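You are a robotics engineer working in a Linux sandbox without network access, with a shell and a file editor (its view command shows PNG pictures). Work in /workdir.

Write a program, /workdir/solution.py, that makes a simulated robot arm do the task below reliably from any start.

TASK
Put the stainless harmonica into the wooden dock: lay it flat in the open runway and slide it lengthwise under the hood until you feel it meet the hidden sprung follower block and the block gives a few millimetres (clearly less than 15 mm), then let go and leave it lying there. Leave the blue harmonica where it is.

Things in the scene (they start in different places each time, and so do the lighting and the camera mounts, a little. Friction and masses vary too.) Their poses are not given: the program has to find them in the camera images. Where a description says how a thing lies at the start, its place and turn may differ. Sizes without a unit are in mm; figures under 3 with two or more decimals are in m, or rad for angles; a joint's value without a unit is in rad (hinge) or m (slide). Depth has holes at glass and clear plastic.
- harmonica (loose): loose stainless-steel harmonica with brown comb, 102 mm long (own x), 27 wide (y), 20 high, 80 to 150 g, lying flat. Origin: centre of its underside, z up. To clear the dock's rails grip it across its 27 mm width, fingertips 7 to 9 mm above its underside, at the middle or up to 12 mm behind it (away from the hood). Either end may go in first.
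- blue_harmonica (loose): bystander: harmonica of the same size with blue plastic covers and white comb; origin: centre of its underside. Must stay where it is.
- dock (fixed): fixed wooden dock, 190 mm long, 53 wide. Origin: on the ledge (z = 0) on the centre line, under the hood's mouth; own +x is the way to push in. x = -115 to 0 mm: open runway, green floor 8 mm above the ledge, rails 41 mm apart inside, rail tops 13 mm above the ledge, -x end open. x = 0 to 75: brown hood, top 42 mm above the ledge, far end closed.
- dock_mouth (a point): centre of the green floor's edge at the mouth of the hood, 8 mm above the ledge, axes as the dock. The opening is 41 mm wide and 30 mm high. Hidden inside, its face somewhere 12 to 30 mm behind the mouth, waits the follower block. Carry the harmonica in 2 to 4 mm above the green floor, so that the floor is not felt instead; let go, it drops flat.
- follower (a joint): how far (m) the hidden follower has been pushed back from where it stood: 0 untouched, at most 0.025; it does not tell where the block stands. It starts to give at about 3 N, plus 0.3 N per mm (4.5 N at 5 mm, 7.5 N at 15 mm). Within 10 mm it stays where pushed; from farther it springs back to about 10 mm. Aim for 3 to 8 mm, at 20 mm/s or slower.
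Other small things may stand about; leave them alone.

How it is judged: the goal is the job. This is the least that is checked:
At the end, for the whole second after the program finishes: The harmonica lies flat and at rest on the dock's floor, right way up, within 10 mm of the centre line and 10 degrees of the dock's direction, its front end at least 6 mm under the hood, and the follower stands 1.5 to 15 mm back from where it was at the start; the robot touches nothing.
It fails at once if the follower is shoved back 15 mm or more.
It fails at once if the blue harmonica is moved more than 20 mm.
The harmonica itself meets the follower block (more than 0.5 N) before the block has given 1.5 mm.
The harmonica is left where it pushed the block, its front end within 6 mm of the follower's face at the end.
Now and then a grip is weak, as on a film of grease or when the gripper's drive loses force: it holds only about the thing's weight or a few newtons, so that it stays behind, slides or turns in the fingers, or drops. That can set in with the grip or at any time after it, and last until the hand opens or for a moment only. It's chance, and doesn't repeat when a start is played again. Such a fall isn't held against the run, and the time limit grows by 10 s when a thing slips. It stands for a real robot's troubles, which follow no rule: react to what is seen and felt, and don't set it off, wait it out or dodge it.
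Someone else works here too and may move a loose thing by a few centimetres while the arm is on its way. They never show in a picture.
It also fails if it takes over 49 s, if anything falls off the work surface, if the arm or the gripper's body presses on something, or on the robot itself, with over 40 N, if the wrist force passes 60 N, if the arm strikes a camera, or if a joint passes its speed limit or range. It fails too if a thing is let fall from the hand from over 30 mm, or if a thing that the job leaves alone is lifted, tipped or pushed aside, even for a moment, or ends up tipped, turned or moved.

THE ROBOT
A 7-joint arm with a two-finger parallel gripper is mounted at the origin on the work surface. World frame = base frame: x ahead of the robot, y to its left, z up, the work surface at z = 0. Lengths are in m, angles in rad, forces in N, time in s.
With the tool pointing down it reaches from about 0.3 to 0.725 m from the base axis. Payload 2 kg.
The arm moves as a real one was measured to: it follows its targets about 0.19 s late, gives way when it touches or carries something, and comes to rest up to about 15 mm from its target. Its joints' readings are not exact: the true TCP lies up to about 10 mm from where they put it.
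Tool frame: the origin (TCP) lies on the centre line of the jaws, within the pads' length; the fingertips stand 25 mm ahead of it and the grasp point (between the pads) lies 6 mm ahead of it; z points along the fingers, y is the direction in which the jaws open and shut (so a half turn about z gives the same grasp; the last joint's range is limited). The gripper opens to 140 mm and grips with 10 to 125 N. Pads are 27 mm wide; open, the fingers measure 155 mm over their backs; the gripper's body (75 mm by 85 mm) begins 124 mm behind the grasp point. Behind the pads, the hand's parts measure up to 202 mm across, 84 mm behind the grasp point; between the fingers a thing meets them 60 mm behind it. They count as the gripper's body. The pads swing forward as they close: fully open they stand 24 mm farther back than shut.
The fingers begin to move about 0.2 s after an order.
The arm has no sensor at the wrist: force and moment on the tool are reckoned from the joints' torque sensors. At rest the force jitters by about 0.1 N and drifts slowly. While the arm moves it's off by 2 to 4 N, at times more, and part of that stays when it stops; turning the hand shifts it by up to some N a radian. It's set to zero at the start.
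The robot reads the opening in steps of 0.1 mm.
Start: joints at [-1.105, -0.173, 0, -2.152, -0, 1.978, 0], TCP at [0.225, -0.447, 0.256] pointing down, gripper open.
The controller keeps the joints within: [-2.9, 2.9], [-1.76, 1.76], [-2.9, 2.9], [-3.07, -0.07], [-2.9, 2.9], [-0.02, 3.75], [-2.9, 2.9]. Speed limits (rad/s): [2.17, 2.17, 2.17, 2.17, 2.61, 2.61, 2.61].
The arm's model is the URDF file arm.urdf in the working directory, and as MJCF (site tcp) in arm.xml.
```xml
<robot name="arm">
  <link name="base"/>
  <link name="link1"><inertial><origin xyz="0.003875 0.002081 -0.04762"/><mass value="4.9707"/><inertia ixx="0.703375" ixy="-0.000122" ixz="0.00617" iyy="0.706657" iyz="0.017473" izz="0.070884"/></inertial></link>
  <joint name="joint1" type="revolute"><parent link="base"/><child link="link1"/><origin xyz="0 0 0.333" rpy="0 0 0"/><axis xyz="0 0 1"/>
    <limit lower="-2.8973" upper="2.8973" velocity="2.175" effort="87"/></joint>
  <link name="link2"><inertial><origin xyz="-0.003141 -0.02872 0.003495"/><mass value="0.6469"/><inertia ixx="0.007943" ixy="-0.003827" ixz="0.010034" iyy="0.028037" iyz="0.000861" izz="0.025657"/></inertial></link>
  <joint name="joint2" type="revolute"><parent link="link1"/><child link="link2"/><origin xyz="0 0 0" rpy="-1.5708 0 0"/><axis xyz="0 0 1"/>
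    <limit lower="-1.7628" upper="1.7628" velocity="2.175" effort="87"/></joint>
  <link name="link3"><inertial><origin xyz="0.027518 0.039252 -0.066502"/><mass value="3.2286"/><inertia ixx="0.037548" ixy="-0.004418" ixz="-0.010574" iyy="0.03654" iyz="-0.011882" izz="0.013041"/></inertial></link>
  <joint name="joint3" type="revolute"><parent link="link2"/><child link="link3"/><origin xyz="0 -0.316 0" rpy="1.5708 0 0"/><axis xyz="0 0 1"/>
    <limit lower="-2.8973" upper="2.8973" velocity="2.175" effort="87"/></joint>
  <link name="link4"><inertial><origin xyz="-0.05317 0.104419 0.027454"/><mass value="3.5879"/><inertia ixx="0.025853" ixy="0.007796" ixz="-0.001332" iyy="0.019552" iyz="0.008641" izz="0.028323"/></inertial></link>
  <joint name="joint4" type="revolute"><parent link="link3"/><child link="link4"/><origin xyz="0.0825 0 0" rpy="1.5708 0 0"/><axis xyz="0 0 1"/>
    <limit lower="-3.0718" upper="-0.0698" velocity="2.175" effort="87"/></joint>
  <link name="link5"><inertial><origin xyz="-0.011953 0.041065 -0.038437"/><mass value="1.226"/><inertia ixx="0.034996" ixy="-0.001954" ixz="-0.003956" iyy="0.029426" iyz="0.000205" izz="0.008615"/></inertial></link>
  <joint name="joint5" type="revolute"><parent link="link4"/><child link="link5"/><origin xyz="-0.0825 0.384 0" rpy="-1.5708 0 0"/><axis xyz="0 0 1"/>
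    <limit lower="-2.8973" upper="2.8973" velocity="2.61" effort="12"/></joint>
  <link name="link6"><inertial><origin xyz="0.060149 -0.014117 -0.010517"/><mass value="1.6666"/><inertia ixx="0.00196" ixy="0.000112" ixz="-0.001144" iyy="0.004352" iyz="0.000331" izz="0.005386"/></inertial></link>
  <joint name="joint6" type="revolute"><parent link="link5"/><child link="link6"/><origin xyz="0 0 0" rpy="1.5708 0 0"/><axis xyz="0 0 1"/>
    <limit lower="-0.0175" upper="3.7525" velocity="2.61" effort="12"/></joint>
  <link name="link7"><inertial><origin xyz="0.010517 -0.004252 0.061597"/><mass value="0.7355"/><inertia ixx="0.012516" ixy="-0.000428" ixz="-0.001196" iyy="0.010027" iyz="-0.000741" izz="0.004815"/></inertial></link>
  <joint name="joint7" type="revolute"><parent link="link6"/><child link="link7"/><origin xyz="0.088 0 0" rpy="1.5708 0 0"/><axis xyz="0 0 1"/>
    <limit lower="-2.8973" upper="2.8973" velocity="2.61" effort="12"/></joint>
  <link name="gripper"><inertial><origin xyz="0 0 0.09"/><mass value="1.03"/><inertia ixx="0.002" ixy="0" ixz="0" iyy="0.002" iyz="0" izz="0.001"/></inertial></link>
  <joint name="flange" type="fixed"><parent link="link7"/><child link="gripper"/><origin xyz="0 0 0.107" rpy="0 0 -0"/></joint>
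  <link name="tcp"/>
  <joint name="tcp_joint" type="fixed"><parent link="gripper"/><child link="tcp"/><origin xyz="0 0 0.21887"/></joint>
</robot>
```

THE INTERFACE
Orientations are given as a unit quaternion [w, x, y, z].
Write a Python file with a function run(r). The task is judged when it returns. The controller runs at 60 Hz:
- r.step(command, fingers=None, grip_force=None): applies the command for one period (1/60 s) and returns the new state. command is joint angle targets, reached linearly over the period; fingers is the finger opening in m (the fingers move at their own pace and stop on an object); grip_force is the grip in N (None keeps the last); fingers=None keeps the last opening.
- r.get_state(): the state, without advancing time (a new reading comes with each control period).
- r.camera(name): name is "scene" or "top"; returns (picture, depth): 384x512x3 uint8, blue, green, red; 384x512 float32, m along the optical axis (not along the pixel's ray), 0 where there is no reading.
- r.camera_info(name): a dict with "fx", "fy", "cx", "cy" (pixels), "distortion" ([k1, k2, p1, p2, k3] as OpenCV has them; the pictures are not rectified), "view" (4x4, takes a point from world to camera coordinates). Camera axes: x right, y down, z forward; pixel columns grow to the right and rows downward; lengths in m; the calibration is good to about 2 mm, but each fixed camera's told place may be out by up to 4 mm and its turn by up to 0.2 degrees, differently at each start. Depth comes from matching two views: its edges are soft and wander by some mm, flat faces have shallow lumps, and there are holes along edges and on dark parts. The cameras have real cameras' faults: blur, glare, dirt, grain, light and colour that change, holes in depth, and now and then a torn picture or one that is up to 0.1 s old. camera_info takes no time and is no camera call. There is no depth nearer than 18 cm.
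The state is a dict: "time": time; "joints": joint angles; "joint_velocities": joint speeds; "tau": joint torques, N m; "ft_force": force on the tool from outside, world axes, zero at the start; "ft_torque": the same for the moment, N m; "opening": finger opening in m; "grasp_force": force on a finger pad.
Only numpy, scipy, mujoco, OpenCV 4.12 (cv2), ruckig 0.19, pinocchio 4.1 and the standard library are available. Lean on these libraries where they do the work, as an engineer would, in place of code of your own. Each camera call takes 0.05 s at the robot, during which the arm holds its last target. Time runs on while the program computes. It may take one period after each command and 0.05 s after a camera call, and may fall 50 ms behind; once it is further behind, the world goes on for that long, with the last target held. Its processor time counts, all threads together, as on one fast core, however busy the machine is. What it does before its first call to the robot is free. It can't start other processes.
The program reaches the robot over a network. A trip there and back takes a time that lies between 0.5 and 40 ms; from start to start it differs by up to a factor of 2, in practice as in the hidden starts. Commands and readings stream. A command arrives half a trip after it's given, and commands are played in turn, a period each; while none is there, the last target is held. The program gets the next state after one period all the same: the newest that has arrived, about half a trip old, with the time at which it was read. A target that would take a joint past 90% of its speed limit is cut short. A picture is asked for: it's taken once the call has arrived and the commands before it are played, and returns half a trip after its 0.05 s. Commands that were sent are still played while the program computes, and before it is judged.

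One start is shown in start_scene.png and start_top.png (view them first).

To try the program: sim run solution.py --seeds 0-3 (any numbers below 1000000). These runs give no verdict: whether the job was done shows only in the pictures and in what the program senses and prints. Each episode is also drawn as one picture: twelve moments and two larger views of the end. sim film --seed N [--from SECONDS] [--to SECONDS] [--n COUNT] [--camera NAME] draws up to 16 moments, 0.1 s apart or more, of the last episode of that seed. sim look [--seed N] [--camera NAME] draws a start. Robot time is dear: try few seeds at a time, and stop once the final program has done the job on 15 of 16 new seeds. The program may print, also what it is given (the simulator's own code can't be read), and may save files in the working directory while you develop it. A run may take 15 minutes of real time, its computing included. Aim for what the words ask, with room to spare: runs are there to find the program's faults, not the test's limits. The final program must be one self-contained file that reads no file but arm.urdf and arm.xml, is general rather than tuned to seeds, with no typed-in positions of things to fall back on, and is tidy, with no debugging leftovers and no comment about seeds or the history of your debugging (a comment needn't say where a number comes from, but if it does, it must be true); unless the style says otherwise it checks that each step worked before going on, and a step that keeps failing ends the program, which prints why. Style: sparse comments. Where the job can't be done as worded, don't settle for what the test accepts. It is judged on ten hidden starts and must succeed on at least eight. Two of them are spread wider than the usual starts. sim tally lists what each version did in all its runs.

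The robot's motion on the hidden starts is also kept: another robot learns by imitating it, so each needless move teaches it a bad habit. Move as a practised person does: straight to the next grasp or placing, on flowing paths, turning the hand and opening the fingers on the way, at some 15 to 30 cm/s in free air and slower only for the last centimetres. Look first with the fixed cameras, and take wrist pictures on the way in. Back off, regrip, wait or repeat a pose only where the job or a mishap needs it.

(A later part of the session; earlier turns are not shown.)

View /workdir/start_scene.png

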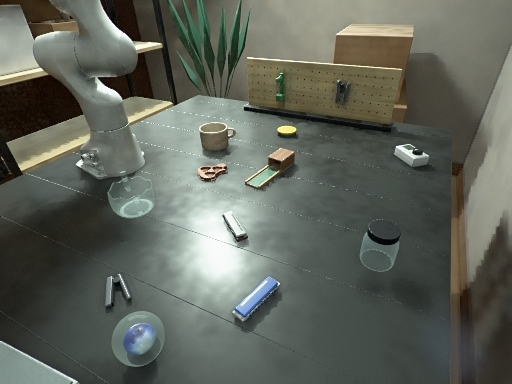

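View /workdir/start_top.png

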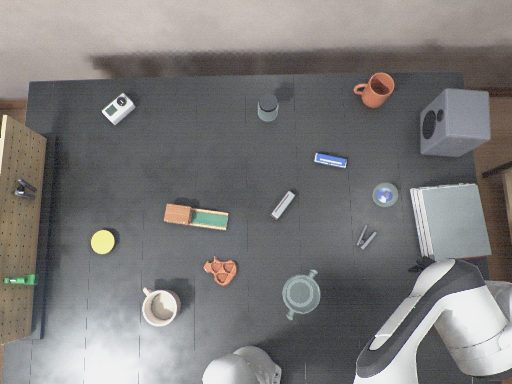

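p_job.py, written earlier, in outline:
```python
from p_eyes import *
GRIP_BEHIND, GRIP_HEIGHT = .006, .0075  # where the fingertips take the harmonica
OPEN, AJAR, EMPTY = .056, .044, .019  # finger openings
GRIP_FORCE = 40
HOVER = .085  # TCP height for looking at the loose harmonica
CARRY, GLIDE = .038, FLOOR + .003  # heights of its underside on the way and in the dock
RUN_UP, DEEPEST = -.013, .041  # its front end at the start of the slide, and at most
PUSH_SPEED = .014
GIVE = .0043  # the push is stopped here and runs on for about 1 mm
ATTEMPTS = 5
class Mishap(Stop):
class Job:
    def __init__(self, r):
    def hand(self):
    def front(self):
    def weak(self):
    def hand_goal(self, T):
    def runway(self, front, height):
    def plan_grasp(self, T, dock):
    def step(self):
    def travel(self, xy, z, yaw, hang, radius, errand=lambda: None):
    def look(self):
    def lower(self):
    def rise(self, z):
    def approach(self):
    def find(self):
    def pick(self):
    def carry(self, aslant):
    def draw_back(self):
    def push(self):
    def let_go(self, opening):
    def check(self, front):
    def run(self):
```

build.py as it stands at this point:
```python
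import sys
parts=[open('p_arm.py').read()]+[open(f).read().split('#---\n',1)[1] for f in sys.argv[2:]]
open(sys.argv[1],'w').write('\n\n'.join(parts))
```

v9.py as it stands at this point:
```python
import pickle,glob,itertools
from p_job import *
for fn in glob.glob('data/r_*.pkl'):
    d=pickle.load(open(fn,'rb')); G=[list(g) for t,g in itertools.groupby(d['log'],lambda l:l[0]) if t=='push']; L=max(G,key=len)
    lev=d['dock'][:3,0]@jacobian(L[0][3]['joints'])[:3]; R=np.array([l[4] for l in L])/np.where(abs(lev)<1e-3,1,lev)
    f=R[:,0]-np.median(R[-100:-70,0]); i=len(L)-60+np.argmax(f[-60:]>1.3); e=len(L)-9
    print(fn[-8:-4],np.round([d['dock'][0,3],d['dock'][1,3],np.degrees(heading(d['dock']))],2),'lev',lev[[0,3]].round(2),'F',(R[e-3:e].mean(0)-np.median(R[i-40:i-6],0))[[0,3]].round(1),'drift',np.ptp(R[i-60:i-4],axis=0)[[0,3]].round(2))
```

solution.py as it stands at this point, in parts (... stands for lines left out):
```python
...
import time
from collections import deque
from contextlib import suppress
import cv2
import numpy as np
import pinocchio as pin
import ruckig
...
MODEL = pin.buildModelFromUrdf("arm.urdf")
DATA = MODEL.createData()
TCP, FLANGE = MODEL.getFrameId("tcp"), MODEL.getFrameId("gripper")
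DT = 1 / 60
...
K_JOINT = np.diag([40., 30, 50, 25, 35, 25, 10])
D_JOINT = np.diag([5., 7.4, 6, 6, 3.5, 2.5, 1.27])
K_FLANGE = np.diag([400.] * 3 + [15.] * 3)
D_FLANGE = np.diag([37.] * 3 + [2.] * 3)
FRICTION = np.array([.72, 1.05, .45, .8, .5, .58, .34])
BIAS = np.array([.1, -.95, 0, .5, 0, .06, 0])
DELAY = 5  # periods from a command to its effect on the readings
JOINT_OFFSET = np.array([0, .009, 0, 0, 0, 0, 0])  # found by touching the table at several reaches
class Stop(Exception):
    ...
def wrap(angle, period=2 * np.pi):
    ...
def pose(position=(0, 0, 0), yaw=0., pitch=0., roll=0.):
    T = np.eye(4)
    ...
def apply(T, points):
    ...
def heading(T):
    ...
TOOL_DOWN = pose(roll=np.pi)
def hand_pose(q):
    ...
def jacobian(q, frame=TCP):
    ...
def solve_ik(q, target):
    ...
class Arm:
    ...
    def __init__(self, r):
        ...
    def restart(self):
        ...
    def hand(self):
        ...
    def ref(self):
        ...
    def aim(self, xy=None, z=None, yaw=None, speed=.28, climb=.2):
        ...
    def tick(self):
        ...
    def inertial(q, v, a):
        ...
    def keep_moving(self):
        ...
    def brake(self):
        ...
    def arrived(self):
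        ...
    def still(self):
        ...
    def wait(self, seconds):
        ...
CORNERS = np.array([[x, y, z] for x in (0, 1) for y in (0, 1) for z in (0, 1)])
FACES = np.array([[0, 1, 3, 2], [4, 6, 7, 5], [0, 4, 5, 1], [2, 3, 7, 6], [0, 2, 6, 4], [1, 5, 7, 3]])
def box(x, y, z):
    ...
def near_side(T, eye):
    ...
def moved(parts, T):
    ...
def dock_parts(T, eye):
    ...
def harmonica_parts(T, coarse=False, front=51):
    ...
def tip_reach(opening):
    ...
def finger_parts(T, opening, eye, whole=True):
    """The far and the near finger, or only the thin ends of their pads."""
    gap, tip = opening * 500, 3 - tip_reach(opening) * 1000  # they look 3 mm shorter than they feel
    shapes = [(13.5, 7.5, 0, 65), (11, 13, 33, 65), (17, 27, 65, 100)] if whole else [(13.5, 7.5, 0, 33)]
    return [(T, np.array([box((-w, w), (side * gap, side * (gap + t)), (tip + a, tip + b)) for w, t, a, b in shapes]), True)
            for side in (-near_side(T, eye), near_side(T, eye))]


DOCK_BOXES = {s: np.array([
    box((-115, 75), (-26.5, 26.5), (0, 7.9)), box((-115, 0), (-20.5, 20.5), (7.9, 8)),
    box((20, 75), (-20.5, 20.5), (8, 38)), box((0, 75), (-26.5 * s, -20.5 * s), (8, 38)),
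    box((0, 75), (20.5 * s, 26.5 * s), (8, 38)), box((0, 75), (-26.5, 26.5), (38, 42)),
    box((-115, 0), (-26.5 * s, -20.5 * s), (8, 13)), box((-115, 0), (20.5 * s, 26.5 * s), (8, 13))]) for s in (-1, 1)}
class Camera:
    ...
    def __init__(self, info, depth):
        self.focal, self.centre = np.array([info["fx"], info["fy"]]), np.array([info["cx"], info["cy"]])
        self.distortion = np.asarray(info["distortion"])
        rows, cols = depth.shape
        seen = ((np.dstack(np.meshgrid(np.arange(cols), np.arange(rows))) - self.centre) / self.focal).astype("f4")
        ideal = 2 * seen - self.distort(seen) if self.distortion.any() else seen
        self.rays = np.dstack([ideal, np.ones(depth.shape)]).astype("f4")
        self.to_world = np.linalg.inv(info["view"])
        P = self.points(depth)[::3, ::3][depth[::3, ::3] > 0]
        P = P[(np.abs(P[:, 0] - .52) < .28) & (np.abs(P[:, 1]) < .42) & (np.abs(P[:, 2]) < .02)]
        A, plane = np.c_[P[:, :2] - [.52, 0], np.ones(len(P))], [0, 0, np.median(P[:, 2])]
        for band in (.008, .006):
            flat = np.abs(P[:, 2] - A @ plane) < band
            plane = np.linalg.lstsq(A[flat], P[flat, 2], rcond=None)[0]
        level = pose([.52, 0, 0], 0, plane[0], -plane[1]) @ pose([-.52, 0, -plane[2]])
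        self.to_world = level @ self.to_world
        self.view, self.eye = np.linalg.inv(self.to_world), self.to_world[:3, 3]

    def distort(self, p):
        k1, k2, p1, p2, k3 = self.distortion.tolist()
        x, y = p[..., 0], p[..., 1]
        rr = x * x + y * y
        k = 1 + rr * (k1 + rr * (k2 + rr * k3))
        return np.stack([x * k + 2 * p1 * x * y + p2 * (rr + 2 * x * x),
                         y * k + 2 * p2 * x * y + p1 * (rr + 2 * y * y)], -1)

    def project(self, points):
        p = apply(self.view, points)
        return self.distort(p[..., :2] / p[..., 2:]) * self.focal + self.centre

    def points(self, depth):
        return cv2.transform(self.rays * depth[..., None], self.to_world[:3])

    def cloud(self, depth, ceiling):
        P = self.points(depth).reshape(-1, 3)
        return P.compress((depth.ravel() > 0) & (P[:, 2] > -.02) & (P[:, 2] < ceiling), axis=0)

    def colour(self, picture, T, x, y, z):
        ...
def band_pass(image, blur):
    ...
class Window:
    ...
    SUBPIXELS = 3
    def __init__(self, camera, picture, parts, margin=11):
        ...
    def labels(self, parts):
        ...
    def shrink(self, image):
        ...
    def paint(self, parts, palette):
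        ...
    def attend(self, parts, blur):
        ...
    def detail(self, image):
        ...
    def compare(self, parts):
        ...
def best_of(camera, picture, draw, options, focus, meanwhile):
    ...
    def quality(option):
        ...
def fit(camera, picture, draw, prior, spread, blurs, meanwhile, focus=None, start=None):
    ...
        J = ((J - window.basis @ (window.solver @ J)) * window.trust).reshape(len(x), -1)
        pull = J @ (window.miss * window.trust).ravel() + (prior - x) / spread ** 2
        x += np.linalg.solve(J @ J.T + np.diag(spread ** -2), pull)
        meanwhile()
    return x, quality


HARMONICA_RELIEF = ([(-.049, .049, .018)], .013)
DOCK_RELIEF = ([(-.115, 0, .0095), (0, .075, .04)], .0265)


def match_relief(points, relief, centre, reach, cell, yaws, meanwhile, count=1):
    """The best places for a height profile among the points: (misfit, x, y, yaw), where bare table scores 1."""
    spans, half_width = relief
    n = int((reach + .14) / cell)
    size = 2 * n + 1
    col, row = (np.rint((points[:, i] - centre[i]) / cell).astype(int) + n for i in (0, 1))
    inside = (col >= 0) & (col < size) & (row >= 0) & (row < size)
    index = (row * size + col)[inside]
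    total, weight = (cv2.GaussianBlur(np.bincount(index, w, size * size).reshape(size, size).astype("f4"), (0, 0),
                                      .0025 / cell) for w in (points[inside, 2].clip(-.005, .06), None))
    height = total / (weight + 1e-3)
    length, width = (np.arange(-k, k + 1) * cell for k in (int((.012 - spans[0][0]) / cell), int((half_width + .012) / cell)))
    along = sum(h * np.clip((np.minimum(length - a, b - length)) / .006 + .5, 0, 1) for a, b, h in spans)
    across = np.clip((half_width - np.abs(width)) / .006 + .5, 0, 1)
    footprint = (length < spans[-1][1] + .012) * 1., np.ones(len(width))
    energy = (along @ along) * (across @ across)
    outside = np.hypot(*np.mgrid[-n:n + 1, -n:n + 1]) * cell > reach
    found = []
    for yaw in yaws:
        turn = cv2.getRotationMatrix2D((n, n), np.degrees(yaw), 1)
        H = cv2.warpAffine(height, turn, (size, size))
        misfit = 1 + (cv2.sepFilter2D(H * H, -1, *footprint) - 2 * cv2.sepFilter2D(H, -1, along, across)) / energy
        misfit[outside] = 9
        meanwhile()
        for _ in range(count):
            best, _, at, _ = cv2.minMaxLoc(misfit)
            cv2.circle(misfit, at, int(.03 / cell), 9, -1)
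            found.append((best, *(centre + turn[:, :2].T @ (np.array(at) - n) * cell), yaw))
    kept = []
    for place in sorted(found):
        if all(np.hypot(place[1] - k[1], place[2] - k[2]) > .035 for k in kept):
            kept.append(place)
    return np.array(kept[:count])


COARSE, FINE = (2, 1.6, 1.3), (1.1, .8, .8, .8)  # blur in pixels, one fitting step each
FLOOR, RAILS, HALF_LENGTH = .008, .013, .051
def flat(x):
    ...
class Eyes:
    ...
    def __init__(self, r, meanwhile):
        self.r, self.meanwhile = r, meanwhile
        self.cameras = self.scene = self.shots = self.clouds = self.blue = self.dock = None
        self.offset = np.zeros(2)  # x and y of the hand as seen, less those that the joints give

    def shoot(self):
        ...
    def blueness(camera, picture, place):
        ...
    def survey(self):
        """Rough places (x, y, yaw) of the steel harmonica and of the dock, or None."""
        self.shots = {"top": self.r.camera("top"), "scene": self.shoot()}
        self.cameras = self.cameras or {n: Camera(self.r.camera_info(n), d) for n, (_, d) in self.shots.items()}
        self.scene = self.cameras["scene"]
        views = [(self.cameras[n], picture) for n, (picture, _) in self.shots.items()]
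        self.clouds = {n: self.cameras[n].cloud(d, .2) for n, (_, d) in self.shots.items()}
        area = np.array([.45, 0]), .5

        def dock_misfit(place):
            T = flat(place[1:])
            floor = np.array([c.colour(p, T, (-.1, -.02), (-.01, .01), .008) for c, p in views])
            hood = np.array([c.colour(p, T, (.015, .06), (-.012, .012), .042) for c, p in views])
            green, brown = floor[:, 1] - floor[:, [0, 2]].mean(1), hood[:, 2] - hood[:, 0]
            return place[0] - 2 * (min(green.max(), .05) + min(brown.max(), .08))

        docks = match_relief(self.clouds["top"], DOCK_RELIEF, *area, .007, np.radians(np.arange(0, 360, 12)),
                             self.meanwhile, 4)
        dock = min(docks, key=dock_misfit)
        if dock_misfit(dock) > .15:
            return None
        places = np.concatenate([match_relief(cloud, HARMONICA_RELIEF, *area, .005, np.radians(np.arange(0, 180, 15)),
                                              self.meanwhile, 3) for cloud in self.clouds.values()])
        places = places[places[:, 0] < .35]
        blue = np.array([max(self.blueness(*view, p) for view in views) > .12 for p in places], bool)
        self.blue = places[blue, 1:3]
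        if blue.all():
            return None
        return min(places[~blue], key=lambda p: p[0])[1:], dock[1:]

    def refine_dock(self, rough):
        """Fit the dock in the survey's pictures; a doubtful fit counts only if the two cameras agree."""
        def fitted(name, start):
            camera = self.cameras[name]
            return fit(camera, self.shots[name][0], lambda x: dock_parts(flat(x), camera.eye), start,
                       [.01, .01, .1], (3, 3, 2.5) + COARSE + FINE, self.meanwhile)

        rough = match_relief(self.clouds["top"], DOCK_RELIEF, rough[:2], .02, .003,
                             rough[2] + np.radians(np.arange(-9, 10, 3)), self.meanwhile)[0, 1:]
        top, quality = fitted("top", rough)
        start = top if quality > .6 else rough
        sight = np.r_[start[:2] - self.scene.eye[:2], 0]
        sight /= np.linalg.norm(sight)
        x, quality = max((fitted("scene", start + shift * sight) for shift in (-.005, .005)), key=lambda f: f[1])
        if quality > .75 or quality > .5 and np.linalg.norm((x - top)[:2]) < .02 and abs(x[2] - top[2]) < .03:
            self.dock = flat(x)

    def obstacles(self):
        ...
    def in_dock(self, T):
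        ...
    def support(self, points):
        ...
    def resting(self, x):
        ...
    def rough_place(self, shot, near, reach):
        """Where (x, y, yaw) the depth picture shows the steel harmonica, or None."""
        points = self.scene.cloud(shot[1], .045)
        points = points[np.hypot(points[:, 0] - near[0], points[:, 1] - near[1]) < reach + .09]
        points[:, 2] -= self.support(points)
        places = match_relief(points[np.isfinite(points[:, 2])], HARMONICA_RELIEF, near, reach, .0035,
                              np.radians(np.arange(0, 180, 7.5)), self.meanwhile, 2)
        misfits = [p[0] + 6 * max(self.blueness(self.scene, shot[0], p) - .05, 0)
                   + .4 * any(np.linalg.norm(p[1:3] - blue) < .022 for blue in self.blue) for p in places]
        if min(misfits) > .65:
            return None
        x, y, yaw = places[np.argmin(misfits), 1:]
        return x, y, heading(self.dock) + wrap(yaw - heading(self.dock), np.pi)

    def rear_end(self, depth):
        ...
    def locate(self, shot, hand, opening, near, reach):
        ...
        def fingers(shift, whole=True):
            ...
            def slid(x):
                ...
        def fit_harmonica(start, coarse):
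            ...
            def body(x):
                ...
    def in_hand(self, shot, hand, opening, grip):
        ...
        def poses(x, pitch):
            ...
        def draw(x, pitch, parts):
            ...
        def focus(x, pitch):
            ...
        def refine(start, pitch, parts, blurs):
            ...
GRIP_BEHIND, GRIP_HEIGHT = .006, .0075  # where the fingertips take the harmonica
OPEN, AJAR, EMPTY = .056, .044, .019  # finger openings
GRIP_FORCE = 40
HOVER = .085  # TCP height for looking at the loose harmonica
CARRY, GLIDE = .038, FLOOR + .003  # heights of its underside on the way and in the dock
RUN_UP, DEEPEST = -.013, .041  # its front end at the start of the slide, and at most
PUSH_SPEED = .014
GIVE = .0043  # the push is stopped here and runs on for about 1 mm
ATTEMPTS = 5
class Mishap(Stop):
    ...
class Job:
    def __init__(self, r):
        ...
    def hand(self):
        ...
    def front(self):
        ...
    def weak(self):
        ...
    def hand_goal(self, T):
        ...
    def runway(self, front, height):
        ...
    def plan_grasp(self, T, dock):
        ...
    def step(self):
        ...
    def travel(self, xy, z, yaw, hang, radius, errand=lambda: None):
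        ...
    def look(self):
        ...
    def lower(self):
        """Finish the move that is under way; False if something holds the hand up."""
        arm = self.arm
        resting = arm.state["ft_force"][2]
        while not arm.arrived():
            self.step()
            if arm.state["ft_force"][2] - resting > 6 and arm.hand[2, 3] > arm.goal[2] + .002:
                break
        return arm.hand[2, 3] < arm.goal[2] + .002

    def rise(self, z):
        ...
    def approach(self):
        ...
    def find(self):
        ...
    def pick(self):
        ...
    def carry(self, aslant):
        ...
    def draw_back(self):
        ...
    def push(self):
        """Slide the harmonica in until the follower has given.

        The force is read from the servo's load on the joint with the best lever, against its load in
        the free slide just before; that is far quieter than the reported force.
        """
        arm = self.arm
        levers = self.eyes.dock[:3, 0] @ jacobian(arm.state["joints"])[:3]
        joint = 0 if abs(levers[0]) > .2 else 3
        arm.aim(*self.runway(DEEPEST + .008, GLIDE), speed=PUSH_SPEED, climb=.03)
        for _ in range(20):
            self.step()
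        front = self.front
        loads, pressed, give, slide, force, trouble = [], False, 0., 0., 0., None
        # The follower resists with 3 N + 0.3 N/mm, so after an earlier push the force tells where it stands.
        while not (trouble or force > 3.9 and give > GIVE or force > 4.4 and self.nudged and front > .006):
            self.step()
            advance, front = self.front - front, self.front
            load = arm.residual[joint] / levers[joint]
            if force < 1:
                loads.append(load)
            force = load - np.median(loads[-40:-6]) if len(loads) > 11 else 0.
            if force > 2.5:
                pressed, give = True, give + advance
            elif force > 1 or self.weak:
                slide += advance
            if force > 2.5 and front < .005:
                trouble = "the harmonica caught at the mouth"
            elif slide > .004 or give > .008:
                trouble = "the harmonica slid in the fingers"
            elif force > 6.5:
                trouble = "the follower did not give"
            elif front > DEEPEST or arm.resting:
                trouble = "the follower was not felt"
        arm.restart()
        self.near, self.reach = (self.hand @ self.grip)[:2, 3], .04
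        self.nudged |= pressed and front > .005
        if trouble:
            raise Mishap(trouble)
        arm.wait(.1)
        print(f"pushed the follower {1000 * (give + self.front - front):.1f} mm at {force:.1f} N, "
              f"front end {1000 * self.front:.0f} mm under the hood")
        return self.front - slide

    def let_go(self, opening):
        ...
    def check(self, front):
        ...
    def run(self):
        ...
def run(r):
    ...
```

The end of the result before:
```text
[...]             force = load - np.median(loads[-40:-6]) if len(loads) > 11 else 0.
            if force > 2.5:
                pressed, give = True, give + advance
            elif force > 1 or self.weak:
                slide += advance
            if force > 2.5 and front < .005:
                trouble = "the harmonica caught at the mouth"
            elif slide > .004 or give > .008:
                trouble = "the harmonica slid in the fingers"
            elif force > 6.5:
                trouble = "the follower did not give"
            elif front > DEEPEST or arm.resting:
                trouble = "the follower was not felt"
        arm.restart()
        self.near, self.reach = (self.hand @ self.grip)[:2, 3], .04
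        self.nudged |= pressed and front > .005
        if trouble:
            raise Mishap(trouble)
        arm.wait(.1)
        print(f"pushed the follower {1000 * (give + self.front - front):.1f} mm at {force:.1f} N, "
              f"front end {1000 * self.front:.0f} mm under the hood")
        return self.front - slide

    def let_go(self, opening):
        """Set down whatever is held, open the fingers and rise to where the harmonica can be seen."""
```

```bash
cd /workdir; export OMP_NUM_THREADS=1 OPENBLAS_NUM_THREADS=1
python - <<'E'
s=open('p_vis.py').read()
a=s.index('        self.focal, self.centre ='); b=s.index('        self.to_world = np.linalg.inv(info')
s=s[:a]+'''        self.matrix = np.array([[info["fx"], 0, info["cx"]], [0, info["fy"], info["cy"]], [0, 0, 1]])
        self.distortion = np.asarray(info["distortion"], float)
        rows, cols = depth.shape
        pixels = np.dstack(np.meshgrid(np.arange(cols), np.arange(rows))).astype("f4").reshape(-1, 1, 2)
        ideal = cv2.undistortPoints(pixels, self.matrix, self.distortion).reshape(rows, cols, 2)
        self.rays = np.dstack([ideal, np.ones(depth.shape, "f4")])
'''+s[b:]
a=s.index('    def distort('); b=s.index('    def points(')
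s=s[:a]+'''    def project(self, points):
        p = apply(self.view, points)
        pixels, _ = cv2.projectPoints(p.reshape(-1, 3), np.zeros(3), np.zeros(3), self.matrix, self.distortion)
        return pixels.reshape(*p.shape[:-1], 2)

'''+s[b:]
s=s.replace("flat = np.abs(P[:, 2] - A @ plane) < band","table = np.abs(P[:, 2] - A @ plane) < band").replace("A[flat], P[flat, 2]","A[table], P[table, 2]")
s=s.replace('''    return [(T, np.array([box((-w, w), (side * gap, side * (gap + t)), (tip + a, tip + b)) for w, t, a, b in shapes]), True)
            for side in (-near_side(T, eye), near_side(T, eye))]
''','''
    def finger(side):
        return np.array([box((-half_width, half_width), (side * gap, side * (gap + thickness)), (tip + low, tip + high))
                         for half_width, thickness, low, high in shapes])

    return [(T, finger(side), True) for side in (-near_side(T, eye), near_side(T, eye))]
''')
s=s.replace('''    length, width = (np.arange(-k, k + 1) * cell for k in (int((.012 - spans[0][0]) / cell), int((half_width + .012) / cell)))
''','''    extents = (int((extent + .012) / cell) for extent in (-spans[0][0], half_width))
    length, width = (np.arange(-k, k + 1) * cell for k in extents)
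''')
s=s.replace('''.astype("f4")

    def labels''','''.astype("f4")
        self.near = self.blur = self.seen = None
        self.basis = self.solver = self.miss = self.trust = self.palette = None

    def labels''')
s=s.replace("HARMONICA_RELIEF = (","# A relief is ([(from x, to x, height), ...], half width).\nHARMONICA_RELIEF = (")
open('p_vis.py','w').write(s)
s=open('p_eyes.py').read()
a=s.index('        blue = np.array([max('); b=s.index('    def refine_dock')
s=s[:a]+'''        if not len(places):
            return None
        tints = np.array([max(self.blueness(*view, p) for view in views) for p in places])
        blue = tints > ((tints.min() + tints.max()) / 2 if np.ptp(tints) > .1 else .12)
        if blue.all():
            return None
        steel = min(places[~blue], key=lambda p: p[0])
        self.blue = places[blue, 1:3]
        self.steel_tint = np.clip(self.blueness(*views[1], steel), 0, .1)
        return steel[1:], dock[1:]

'''+s[b:]
s=s.replace("self.blueness(self.scene, shot[0], p) - .05, 0)","self.blueness(self.scene, shot[0], p) - self.steel_tint - .05, 0)")
s=s.replace("self.clouds = self.blue = self.dock = None","self.clouds = self.dock = None\n        self.blue, self.steel_tint = [], 0")
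open('p_eyes.py','w').write(s)
s=open('p_job.py').read()
s=s.replace("        arm.aim(*self.runway(DEEPEST + .008","        most_free = (FRICTION[joint] * np.sign(levers[joint]) + BIAS[joint]) / levers[joint] + 1.7\n        arm.aim(*self.runway(DEEPEST + .008")
s=s.replace("force = load - np.median(loads[-40:-6]) if","force = load - min(np.median(loads[-40:-6]), most_free) if")
s=s.replace('''        resting = arm.state["ft_force"][2]''','''        before = arm.state["ft_force"][2]''').replace("[2] - resting > 6","[2] - before > 6")
open('p_job.py','w').write(s)
E
python - <<'E'
import pickle,glob,itertools
from p_job import *
class R:
    def __init__(s,d): s.d=d
    def camera(s,n): return s.d['first'][n]
    def camera_info(s,n): return s.d['info'][n]
for fn in glob.glob('data/r_*.pkl'):
    d=pickle.load(open(fn,'rb')); L=max([list(g) for t,g in itertools.groupby(d['log'],lambda l:l[0]) if t=='push'],key=len)
    e=Eyes(R(d),lambda:0); t=time.process_time(); h,k=e.survey(); t1=time.process_time(); e.refine_dock(k)
    print(fn[-8:-4],'j1 base',np.median([l[4][0] for l in L[-100:-70]]).round(2),h.round(3),len(e.blue),round(e.steel_tint,3),((e.dock-d['dock'])[:2,3]*1e3).round(1),round(t1-t,2),round(time.process_time()-t1,2))
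E
python build.py solution.py p_vis.py p_eyes.py p_job.py; awk 'length>120{print FILENAME": "FNR}' solution.py; unset OMP_NUM_THREADS OPENBLAS_NUM_THREADS; sim run solution.py --seeds 100-107
```

```text
8017 j1 base 1.03 [ 0.533 -0.214  2.88 ] 2 0.0 [-0.2  0.3] 0.25 0.61
8228 j1 base 0.97 [ 0.578 -0.259  2.618] 2 0.0 [-0.  0.] 0.25 0.64
8362 j1 base 1.0 [ 0.59 -0.23  0.  ] 2 0.0 [ 0.  -0.1] 0.27 0.55
8130 j1 base 1.04 [ 0.641 -0.276  2.356] 2 0.0 [-0. -0.] 0.26 0.55
8079 j1 base 0.92 [ 0.487 -0.094  2.094] 2 0.0 [-0.  -0.1] 0.27 0.72
8230 j1 base 1.04 [0.513 0.031 0.524] 2 0.0 [0. 0.] 0.29 0.54
8060 j1 base 1.0 [ 0.495 -0.188  0.524] 2 0.046 [-0. -0.] 0.25 0.44
8122 j1 base 1.05 [0.566 0.031 0.262] 2 0.0 [-0.1 -0.2] 0.25 0.65
8191 j1 base 1.03 [ 0.48  -0.127  2.618] 2 0.0 [ 0. -0.] 0.25 0.55
7980 j1 base 0.92 [ 0.589 -0.041  0.524] 2 0.0 [0. 0.] 0.2 0.47
8055 j1 base 1.02 [ 0.66  -0.127  2.618] 2 0.0 [0.  0.3] 0.27 0.57
8235 j1 base 0.95 [ 0.649 -0.281  1.309] 2 0.006 [0.  0.1] 0.26 0.76
8084 j1 base 1.06 [ 0.54 -0.27  0.  ] 3 0.0 [0.1 0.2] 0.28 0.67
7975 j1 base 1.06 [ 0.52  -0.041  2.094] 2 0.0 [0.  0.3] 0.25 0.66
8299 j1 base 1.05 [ 0.555 -0.045  1.571] 2 0.0 [ 0. -0.] 0.26 0.64
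seed 100: ran (14.19 s, 0.1 s of it while the program computed)
  peaks (forces smoothed over 0.04 s; joint_speed as a share of its limit): {'wrist_N': 4.89, 'joint_speed': 0.66}
  printed:
    pushed the follower 5.4 mm at 4.3 N, front end 37 mm under the hood
    seen 32 mm under the hood, -0.5 mm off the centre line, turned -3.6 degrees
    the harmonica is docked
seed 101: ran (13.58 s, 0.12 s of it while the program computed)
  peaks (forces smoothed over 0.04 s; joint_speed as a share of its limit): {'wrist_N': 4.41, 'joint_speed': 0.42}
  printed:
    pushed the follower 5.9 mm at 3.9 N, front end 26 mm under the hood
    seen 22 mm under the hood, 1.5 mm off the centre line, turned 1.0 degrees
    the harmonica is docked
seed 102: ran (13.82 s, 0.12 s of it while the program computed)
  peaks (forces smoothed over 0.04 s; joint_speed as a share of its limit): {'wrist_N': 5.74, 'joint_speed': 0.64}; upsets: ['harmonica was moved 26 mm at 1.1 s']
  printed:
    pushed the follower 5.4 mm at 4.5 N, front end 30 mm under the hood
    seen 31 mm under the hood, 1.1 mm off the centre line, turned 0.6 degrees
    the harmonica is docked
seed 103: ran (14.18 s, 0.1 s of it while the program computed)
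  peaks (forces smoothed over 0.04 s; joint_speed as a share of its limit): {'wrist_N': 5.41, 'joint_speed': 0.41}; upsets: ['harmonica was moved 18 mm at 1.1 s']
  printed:
    pushed the follower 5.8 mm at 4.2 N, front end 34 mm under the hood
    seen 33 mm under the hood, 1.0 mm off the centre line, turned 0.9 degrees
    the harmonica is docked
seed 104: ran (13.63 s, 0.11 s of it while the program computed)
  peaks (forces smoothed over 0.04 s; joint_speed as a share of its limit): {'wrist_N': 4.87, 'joint_speed': 0.41}
  printed:
    pushed the follower 5.5 mm at 4.3 N, front end 26 mm under the hood
    seen 22 mm under the hood, 0.5 mm off the centre line, turned 0.1 degrees
    the harmonica is docked
seed 105: ran (16.06 s, 0.09 s of it while the program computed)
  peaks (forces smoothed over 0.04 s; joint_speed as a share of its limit): {'wrist_N': 5.46, 'joint_speed': 0.46}; upsets: ['harmonica was moved 29 mm at 1.8 s']
  printed:
    7.3 s: the harmonica touched down early: it is askew in the hand or on a rail
    pushed the follower 5.6 mm at 4.4 N, front end 23 mm under the hood
    seen 22 mm under the hood, 0.5 mm off the centre line, turned 1.1 degrees
    the harmonica is docked
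seed 106: ran (14.76 s, 0.11 s of it while the program computed)
  peaks (forces smoothed over 0.04 s; joint_speed as a share of its limit): {'wrist_N': 4.68, 'joint_speed': 0.38}
  printed:
    pushed the follower 5.9 mm at 4.2 N, front end 38 mm under the hood
    seen 34 mm under the hood, 0.9 mm off the centre line, turned 0.9 degrees
    the harmonica is docked
seed 107: ran (14.05 s, 0.11 s of it while the program computed)
  peaks (forces smoothed over 0.04 s; joint_speed as a share of its limit): {'wrist_N': 4.6, 'joint_speed': 0.27}
  printed:
    pushed the follower 5.6 mm at 4.4 N, front end 29 mm under the hood
    seen 26 mm under the hood, 0.8 mm off the centre line, turned -0.2 degrees
    the harmonica is docked
seed 100 drawn, picture: /workdir/pics/film_42_100.png
seed 101 drawn, picture: /workdir/pics/film_42_101.png
seed 102 drawn, picture: /workdir/pics/film_42_102.png
seed 103 drawn, picture: /workdir/pics/film_42_103.png
seed 104 drawn, picture: /workdir/pics/film_42_104.png
seed 105 drawn, picture: /workdir/pics/film_42_105.png
seed 106 drawn, picture: /workdir/pics/film_42_106.png
seed 107 drawn, picture: /workdir/pics/film_42_107.png
8 run
```

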